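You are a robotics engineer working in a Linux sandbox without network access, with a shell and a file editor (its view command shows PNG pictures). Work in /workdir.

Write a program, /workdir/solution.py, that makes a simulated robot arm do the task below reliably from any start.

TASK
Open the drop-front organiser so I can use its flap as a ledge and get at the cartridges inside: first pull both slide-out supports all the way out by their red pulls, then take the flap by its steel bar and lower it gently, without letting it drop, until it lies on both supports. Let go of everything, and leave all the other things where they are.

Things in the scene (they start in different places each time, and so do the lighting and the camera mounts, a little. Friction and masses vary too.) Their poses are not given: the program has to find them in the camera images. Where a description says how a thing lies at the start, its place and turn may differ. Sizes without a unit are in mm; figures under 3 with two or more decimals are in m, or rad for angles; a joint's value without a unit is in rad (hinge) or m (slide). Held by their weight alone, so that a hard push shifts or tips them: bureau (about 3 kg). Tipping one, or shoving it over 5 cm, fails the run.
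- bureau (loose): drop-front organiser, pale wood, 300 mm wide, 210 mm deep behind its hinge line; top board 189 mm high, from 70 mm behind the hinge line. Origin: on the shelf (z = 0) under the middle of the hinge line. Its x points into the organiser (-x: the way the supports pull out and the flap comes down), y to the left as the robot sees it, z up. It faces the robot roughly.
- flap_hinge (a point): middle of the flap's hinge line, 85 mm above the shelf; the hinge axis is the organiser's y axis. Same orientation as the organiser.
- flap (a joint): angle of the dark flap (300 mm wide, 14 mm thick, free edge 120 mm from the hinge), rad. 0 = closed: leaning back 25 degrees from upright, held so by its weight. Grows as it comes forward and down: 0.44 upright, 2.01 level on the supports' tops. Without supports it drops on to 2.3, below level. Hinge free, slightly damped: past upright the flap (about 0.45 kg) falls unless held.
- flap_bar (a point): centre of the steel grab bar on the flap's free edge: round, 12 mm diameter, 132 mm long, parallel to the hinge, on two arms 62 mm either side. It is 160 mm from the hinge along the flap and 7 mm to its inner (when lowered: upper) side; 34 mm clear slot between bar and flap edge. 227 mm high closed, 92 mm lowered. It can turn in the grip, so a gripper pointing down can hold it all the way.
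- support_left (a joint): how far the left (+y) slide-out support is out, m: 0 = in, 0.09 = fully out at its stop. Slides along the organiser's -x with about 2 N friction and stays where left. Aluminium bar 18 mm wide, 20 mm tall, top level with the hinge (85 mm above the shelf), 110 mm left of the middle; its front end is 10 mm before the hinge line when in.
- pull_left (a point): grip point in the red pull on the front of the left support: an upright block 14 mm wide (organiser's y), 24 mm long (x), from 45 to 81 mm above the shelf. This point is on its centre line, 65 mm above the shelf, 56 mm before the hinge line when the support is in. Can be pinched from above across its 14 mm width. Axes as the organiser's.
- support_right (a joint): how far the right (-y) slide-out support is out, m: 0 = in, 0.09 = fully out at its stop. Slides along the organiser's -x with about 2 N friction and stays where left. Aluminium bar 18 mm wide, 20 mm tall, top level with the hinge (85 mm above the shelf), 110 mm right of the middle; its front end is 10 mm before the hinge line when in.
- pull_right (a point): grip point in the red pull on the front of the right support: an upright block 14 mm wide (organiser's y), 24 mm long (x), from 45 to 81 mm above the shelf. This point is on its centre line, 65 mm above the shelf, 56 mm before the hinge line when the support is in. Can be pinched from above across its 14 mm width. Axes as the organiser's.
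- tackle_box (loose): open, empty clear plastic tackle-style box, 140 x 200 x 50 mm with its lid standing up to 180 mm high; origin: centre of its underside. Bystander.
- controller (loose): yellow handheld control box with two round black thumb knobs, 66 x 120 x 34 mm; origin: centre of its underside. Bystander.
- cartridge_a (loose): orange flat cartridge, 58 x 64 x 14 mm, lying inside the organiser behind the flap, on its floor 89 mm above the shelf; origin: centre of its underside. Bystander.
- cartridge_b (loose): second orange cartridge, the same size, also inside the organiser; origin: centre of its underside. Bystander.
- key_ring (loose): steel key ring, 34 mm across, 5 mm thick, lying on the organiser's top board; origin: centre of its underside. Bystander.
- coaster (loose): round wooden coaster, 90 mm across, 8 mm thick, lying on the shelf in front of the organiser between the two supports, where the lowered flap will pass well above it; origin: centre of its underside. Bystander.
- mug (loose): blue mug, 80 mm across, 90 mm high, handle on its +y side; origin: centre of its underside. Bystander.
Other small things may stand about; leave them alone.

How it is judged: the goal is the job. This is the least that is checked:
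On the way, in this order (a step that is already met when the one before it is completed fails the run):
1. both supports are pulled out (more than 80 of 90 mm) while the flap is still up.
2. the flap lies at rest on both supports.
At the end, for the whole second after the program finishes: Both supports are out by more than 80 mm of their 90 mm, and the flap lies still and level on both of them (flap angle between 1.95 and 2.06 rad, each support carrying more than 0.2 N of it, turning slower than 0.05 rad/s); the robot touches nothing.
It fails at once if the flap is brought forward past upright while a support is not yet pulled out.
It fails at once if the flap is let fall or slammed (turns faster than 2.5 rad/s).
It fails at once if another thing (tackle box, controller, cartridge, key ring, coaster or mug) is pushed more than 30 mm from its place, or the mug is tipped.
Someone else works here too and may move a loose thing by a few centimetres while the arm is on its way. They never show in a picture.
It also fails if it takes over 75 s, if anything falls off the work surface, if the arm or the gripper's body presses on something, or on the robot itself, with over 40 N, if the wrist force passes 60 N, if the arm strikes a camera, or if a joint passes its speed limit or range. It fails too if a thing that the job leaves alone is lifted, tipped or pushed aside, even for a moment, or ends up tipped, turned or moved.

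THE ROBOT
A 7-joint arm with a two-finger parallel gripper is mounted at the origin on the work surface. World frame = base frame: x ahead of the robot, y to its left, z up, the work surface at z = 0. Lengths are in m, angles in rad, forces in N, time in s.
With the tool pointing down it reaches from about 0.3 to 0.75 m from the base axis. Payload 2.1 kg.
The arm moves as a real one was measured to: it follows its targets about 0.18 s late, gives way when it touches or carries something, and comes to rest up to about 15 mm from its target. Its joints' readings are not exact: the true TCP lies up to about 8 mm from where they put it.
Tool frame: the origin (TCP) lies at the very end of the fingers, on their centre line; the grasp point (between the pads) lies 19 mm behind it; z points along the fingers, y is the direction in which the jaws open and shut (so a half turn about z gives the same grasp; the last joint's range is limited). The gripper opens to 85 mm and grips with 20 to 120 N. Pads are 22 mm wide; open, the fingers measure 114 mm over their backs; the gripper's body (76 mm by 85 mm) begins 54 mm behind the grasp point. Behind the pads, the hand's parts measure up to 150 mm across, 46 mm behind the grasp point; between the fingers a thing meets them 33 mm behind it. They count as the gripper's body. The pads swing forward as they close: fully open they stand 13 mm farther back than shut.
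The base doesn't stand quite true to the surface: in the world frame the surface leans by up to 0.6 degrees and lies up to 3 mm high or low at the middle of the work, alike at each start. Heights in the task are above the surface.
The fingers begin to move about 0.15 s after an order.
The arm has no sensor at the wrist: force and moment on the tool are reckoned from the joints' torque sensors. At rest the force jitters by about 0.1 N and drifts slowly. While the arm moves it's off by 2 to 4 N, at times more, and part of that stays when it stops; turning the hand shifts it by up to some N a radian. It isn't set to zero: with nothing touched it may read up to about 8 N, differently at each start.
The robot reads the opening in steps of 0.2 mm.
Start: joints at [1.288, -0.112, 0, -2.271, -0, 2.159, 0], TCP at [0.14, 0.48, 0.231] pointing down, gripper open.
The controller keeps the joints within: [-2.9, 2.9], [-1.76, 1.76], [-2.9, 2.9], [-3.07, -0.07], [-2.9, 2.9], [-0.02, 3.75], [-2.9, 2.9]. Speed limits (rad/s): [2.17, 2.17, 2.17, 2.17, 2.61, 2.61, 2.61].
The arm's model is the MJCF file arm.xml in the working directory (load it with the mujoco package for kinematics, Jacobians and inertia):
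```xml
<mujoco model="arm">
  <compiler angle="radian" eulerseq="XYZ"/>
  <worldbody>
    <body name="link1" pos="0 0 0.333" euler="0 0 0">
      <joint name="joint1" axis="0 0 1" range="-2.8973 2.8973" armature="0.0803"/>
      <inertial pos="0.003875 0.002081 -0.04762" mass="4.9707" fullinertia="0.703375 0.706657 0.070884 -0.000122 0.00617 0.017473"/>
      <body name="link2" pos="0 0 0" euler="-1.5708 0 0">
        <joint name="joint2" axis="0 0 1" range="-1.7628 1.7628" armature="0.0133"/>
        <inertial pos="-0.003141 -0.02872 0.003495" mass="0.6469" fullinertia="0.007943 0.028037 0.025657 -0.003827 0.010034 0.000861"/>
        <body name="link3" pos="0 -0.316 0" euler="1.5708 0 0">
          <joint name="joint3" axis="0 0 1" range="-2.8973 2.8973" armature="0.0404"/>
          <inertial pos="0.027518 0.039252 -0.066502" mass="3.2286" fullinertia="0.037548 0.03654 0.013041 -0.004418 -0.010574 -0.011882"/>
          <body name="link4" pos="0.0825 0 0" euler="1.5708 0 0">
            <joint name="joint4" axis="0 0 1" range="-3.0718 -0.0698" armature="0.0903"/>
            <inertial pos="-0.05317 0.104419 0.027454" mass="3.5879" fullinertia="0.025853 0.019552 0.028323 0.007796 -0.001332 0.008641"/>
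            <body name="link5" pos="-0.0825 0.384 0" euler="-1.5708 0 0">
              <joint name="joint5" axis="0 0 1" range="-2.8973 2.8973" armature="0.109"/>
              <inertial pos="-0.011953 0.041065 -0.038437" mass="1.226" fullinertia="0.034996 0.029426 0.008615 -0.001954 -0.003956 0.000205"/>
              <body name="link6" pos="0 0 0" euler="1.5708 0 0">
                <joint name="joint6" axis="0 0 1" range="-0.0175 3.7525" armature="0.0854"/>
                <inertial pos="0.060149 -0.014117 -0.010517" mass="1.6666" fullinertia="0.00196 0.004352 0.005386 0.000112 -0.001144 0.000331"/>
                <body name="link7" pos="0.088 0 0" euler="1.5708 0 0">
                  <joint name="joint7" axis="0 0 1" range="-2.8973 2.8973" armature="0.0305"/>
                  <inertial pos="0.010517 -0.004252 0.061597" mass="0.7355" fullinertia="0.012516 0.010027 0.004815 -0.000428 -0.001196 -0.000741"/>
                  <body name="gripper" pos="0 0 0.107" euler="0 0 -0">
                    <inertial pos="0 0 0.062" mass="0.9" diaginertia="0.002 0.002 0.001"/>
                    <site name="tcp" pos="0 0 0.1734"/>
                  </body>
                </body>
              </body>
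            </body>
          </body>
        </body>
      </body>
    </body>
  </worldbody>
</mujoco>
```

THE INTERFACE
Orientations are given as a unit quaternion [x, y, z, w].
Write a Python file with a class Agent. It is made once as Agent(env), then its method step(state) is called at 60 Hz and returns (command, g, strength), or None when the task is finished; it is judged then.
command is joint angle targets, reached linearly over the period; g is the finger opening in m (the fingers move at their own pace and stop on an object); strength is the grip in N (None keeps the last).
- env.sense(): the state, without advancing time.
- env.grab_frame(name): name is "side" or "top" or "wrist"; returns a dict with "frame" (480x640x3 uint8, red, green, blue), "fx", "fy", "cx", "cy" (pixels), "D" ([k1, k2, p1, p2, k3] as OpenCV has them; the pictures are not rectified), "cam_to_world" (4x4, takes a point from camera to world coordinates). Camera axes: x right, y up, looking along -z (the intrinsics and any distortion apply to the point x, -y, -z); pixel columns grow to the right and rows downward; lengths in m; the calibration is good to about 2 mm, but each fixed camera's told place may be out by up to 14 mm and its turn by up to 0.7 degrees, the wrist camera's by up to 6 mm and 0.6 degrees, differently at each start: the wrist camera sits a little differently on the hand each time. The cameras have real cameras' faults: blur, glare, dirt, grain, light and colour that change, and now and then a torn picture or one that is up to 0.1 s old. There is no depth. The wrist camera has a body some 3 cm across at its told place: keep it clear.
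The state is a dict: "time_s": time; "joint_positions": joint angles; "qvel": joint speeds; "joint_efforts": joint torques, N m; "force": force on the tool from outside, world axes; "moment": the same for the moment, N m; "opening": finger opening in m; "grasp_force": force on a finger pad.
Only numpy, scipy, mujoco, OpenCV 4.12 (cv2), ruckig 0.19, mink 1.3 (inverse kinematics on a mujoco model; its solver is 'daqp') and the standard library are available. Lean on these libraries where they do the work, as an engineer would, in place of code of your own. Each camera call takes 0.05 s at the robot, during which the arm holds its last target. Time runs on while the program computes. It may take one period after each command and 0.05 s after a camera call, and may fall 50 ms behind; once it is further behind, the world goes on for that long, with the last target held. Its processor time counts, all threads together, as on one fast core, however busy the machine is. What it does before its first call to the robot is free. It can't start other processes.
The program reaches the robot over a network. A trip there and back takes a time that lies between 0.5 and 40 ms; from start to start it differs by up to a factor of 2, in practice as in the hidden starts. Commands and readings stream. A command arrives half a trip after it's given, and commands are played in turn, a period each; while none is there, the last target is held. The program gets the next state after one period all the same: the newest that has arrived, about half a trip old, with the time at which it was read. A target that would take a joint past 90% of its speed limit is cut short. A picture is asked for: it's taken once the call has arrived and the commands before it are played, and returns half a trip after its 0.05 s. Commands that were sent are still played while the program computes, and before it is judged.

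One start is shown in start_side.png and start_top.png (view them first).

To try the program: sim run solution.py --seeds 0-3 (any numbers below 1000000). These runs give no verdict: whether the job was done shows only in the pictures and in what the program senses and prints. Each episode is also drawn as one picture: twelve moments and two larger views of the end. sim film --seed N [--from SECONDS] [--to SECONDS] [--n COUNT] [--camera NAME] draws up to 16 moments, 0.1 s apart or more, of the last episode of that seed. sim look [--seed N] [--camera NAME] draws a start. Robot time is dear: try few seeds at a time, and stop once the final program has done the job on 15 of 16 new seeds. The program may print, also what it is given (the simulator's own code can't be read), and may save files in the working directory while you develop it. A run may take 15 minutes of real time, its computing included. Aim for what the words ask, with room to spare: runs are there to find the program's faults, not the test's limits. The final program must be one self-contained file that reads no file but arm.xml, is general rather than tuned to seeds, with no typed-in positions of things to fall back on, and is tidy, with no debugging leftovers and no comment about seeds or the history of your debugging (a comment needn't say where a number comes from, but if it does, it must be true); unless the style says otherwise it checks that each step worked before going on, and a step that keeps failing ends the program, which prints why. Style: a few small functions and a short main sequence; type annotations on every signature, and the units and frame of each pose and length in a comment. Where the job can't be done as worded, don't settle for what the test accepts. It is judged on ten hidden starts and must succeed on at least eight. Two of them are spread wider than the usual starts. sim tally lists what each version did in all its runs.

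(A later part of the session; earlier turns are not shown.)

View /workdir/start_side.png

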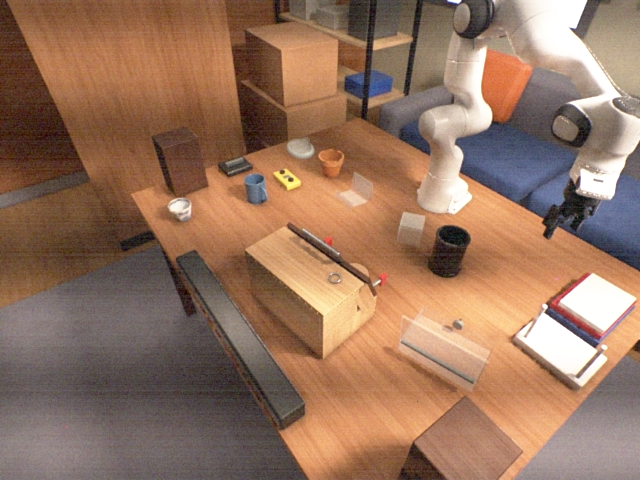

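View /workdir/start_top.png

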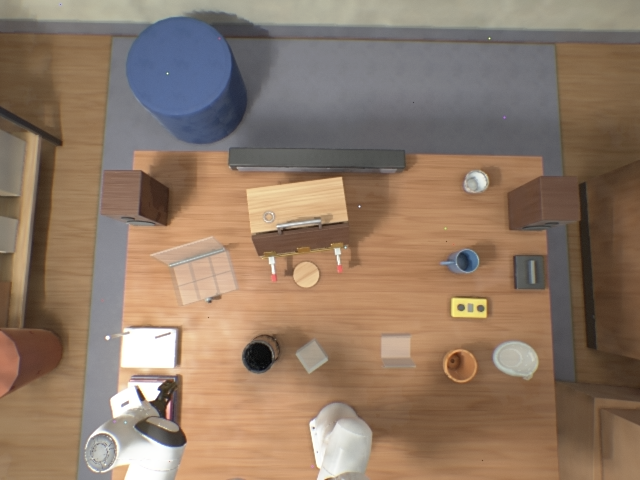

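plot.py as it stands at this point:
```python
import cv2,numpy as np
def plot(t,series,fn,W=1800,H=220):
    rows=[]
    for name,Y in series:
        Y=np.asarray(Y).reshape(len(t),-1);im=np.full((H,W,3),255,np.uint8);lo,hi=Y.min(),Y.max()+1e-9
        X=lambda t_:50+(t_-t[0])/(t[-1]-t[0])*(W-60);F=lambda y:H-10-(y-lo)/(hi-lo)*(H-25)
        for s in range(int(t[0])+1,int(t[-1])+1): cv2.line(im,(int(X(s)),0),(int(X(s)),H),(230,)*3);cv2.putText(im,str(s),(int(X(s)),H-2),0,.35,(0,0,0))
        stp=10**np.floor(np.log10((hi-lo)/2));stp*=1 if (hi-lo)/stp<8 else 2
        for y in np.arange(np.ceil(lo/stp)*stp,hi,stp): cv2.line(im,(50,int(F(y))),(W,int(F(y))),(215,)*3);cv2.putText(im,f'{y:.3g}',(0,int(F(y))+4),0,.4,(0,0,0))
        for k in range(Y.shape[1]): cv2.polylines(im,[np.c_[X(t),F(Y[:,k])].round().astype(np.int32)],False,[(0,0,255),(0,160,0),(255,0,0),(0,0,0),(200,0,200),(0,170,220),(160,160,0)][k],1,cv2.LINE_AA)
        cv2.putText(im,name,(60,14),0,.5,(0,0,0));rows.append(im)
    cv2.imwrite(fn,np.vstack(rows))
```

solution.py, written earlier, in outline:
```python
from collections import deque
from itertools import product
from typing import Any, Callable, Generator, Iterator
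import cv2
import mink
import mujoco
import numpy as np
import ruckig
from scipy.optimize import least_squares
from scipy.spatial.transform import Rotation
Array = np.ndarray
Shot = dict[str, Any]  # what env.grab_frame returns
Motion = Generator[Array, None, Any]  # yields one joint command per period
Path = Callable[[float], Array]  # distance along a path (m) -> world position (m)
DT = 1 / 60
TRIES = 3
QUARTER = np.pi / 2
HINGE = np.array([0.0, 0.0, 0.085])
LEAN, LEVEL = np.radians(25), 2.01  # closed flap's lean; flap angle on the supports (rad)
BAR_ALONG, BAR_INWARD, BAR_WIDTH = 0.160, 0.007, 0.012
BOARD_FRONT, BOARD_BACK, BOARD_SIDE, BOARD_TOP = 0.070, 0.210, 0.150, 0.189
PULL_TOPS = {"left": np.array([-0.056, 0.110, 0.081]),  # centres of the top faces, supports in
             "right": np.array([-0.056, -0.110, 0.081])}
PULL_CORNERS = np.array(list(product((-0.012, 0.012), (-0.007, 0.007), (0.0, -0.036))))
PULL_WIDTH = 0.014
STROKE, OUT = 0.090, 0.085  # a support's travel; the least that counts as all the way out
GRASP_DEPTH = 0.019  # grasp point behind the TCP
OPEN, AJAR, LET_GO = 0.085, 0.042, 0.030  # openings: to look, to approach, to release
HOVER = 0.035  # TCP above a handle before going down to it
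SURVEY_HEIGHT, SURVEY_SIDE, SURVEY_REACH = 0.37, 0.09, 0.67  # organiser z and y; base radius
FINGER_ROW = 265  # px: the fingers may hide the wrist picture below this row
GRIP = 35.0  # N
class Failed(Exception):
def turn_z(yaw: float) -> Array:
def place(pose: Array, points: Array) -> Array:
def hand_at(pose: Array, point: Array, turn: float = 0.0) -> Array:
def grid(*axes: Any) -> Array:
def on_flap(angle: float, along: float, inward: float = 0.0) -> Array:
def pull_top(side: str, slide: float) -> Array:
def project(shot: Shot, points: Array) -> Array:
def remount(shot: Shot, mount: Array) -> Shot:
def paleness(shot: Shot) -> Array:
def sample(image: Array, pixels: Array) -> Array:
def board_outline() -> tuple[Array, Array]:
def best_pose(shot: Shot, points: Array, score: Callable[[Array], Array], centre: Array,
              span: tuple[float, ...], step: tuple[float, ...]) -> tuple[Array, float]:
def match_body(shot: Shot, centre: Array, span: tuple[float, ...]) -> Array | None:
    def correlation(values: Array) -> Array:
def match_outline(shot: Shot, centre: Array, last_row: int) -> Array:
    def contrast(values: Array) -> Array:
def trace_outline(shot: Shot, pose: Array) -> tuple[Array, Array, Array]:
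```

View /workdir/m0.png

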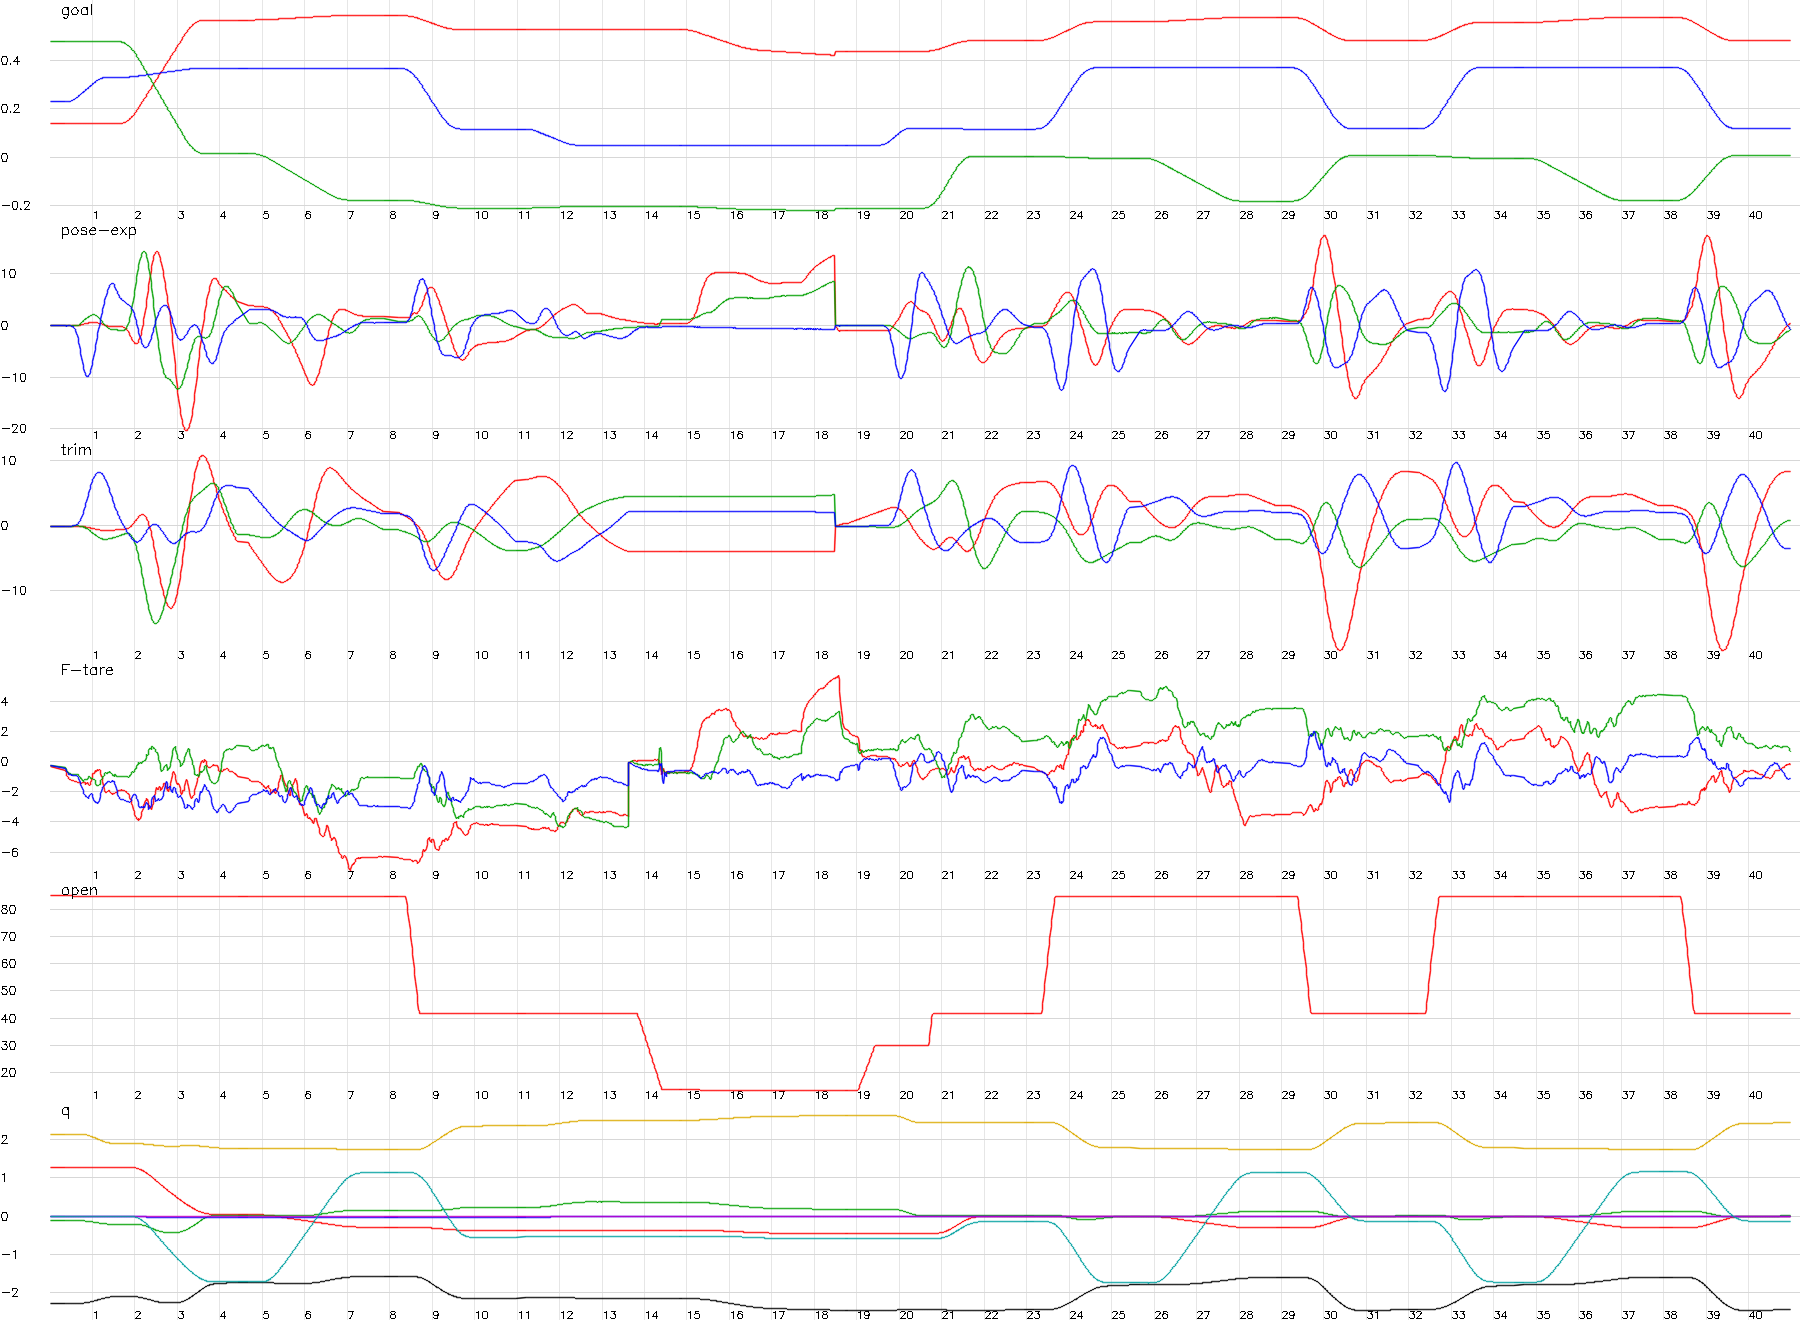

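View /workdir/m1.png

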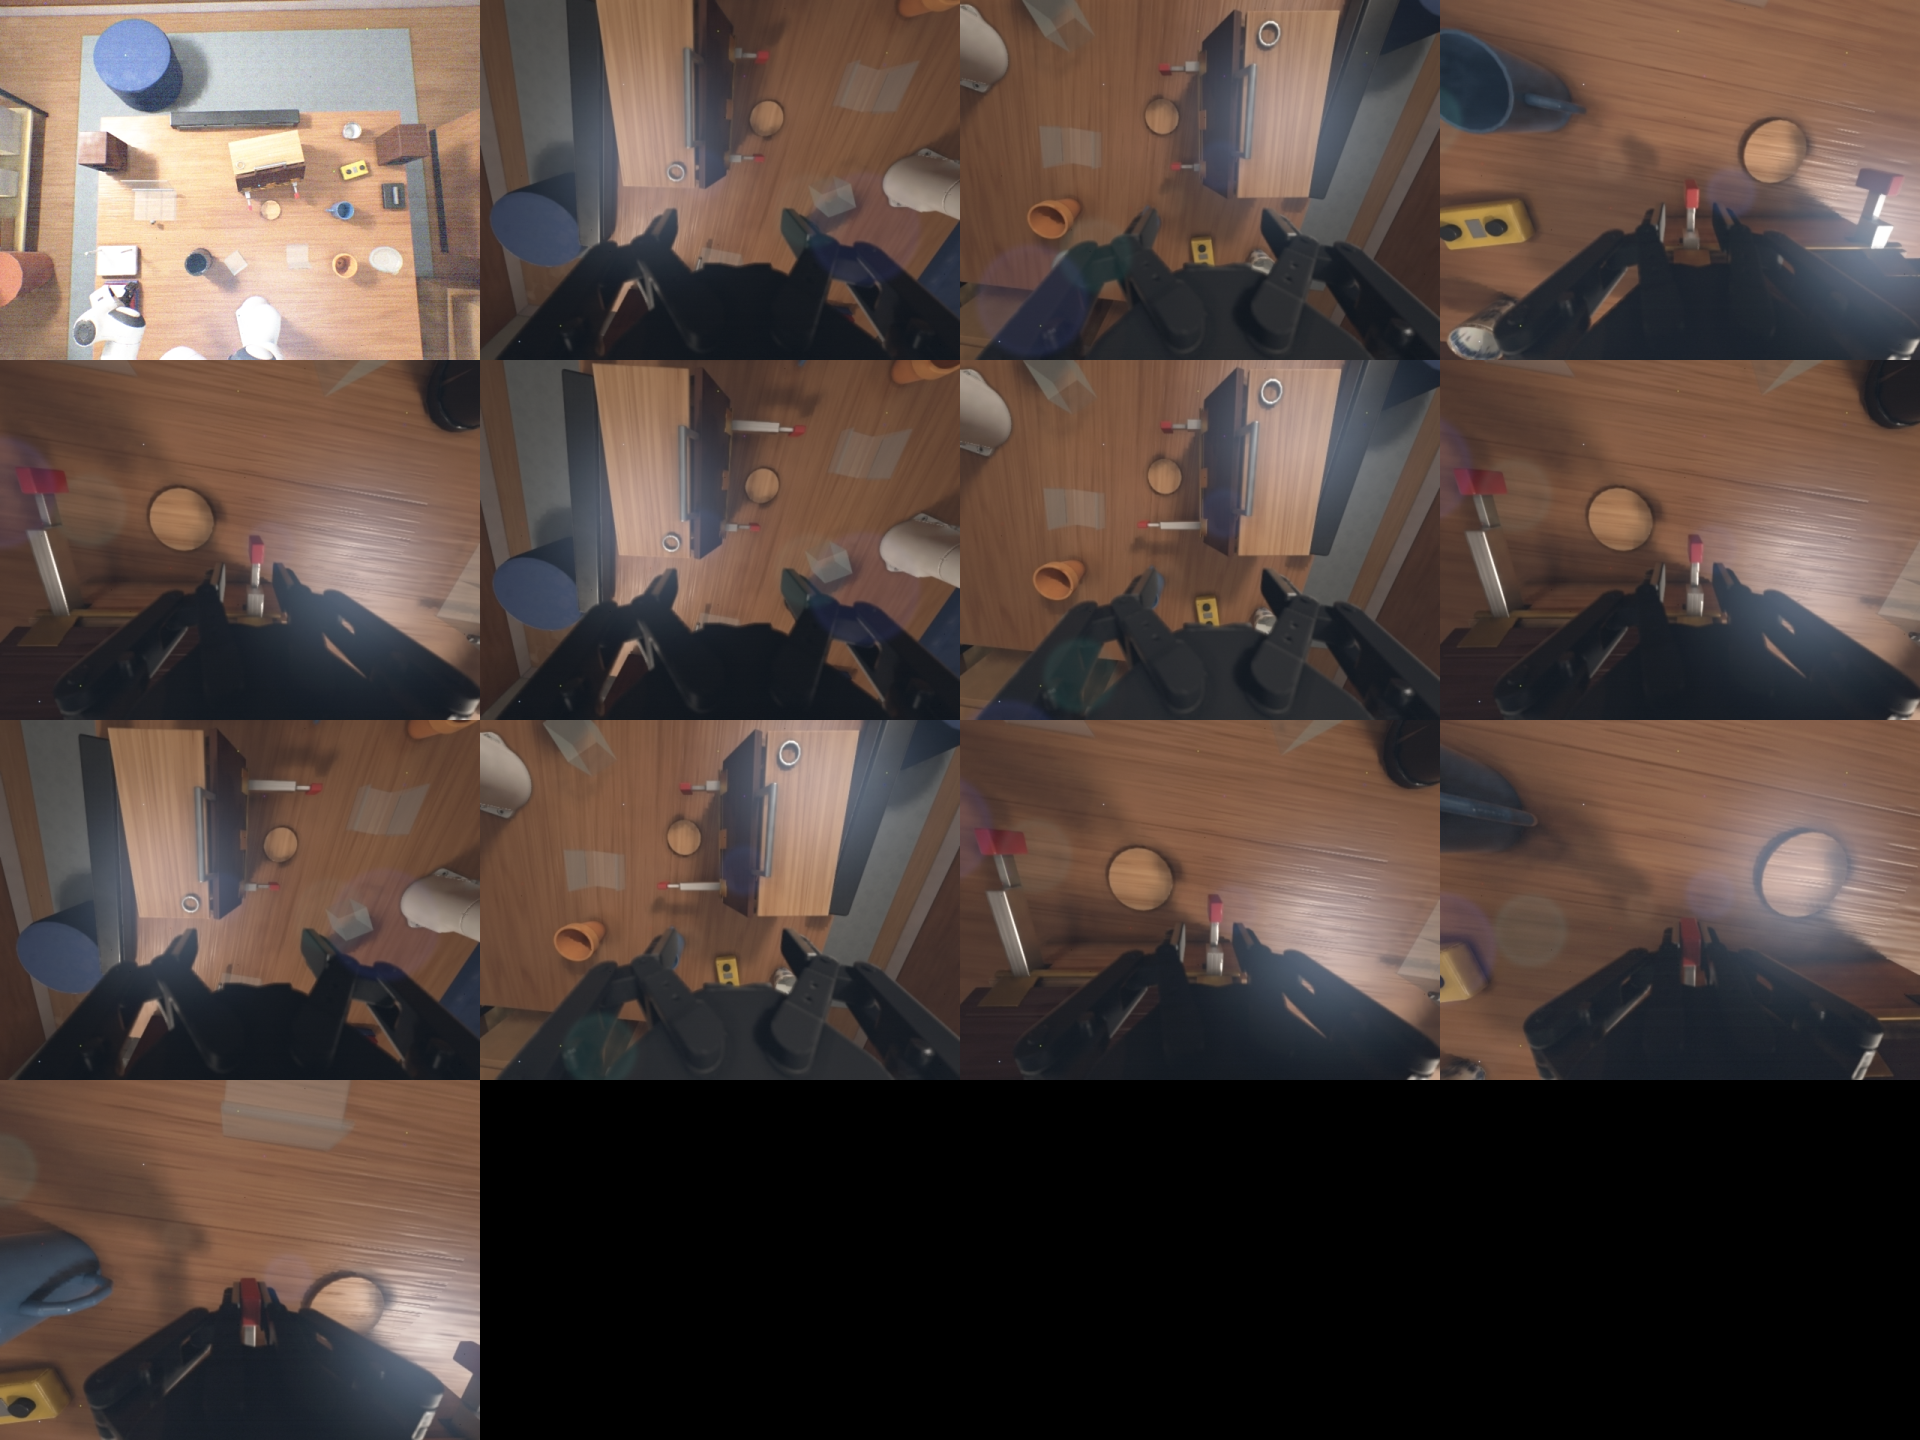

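```bash
cd /workdir; cat > t3.py <<'E'
import sys,glob,pickle
from solution import *
from plot import plot
np.set_printoptions(precision=1,suppress=True,linewidth=170)
L,sh,ex=pickle.load(open(sorted(glob.glob('d/r_*'))[0],'rb'))
ims=[]
for i in (1,2,5,6,8,9):
    t,s,pose,m=sh[i];r=match_body(s,pose,(.072,.075,.3));p=match_outline(s,r,265);f,_=fit_outline([s],[p],np.zeros(6))
    pts,fo,ac=trace_outline(s,f);print(i,r*1e3,p*1e3,f*1e3,[ (find_pull(s,f,[pull_top(k,x) for x in (0,.03,.06,.09)])-PULL_TOPS[k])*1e3 for k in PULL_TOPS])
    im=cv2.resize(s['frame'][...,::-1],None,fx=2,fy=2)
    for u in project(s,place(f,board_outline()[0])): cv2.circle(im,tuple((u*2+.5).round().astype(int)),3,(0,255,0))
    for u in fo: cv2.circle(im,tuple((u*2+.5).round().astype(int)),1,(0,0,255),-1)
    ims.append(im[:580,200:1100])
cv2.imwrite('m1.png',np.vstack([np.hstack(ims[:2]),np.hstack(ims[2:4])]))
L=L[(L[:,0]>14.5)&(L[:,0]<19.5)]
plot(L[:,0],[('x',L[:,[1,5]]*1e3),('pose-exp',(L[:,5:8]-L[:,9:12])*1e3),('F-tare',L[:,17:20]-L[:,20:23])],'m0.png',H=300)
E
python t3.py
```

View /workdir/m1.png

View /workdir/m0.png

```text
1 [573. -87.   0. 170.] [576. -87.   0. 140.] [573.1 -91.2   4.1 148.7] [array([-20.5,  -0.5,   0. ]), array([-8.5, -4. ,  0. ])]
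2 [ 588. -102.    0.  140.] [579. -84.   0. 130.] [578.  -90.6   2.5 150.6] [array([-20.5,   0.5,   0. ]), array([-7. , -0.5,  0. ])]
5 [575.6 -90.9   2.1 150.7] [569.6 -90.9   2.1 120.7] [568.1 -91.9   6.2 123.8] [array([-18.,   0.,   0.]), array([-93.,   1.,   0.])]
6 [581.6 -75.9   2.1 120.7] [572.6 -90.9   2.1 130.7] [573.1 -89.5   2.  123.4] [array([-19.5,   0.5,   0. ]), array([-93.,   1.,   0.])]
8 [570.9 -91.6   3.1 125.5] [570.9 -88.6   3.1 115.5] [567.8 -91.9   6.4 124.5] [array([-18. ,   0.5,   0. ]), array([-92.,   1.,   0.])]
9 [582.9 -88.6   3.1 115.5] [573.9 -88.6   3.1 125.5] [573.1 -89.3   2.5 122.6] [array([-20.5,   0.5,   0. ]), array([-92.5,   1.5,   0. ])]
```

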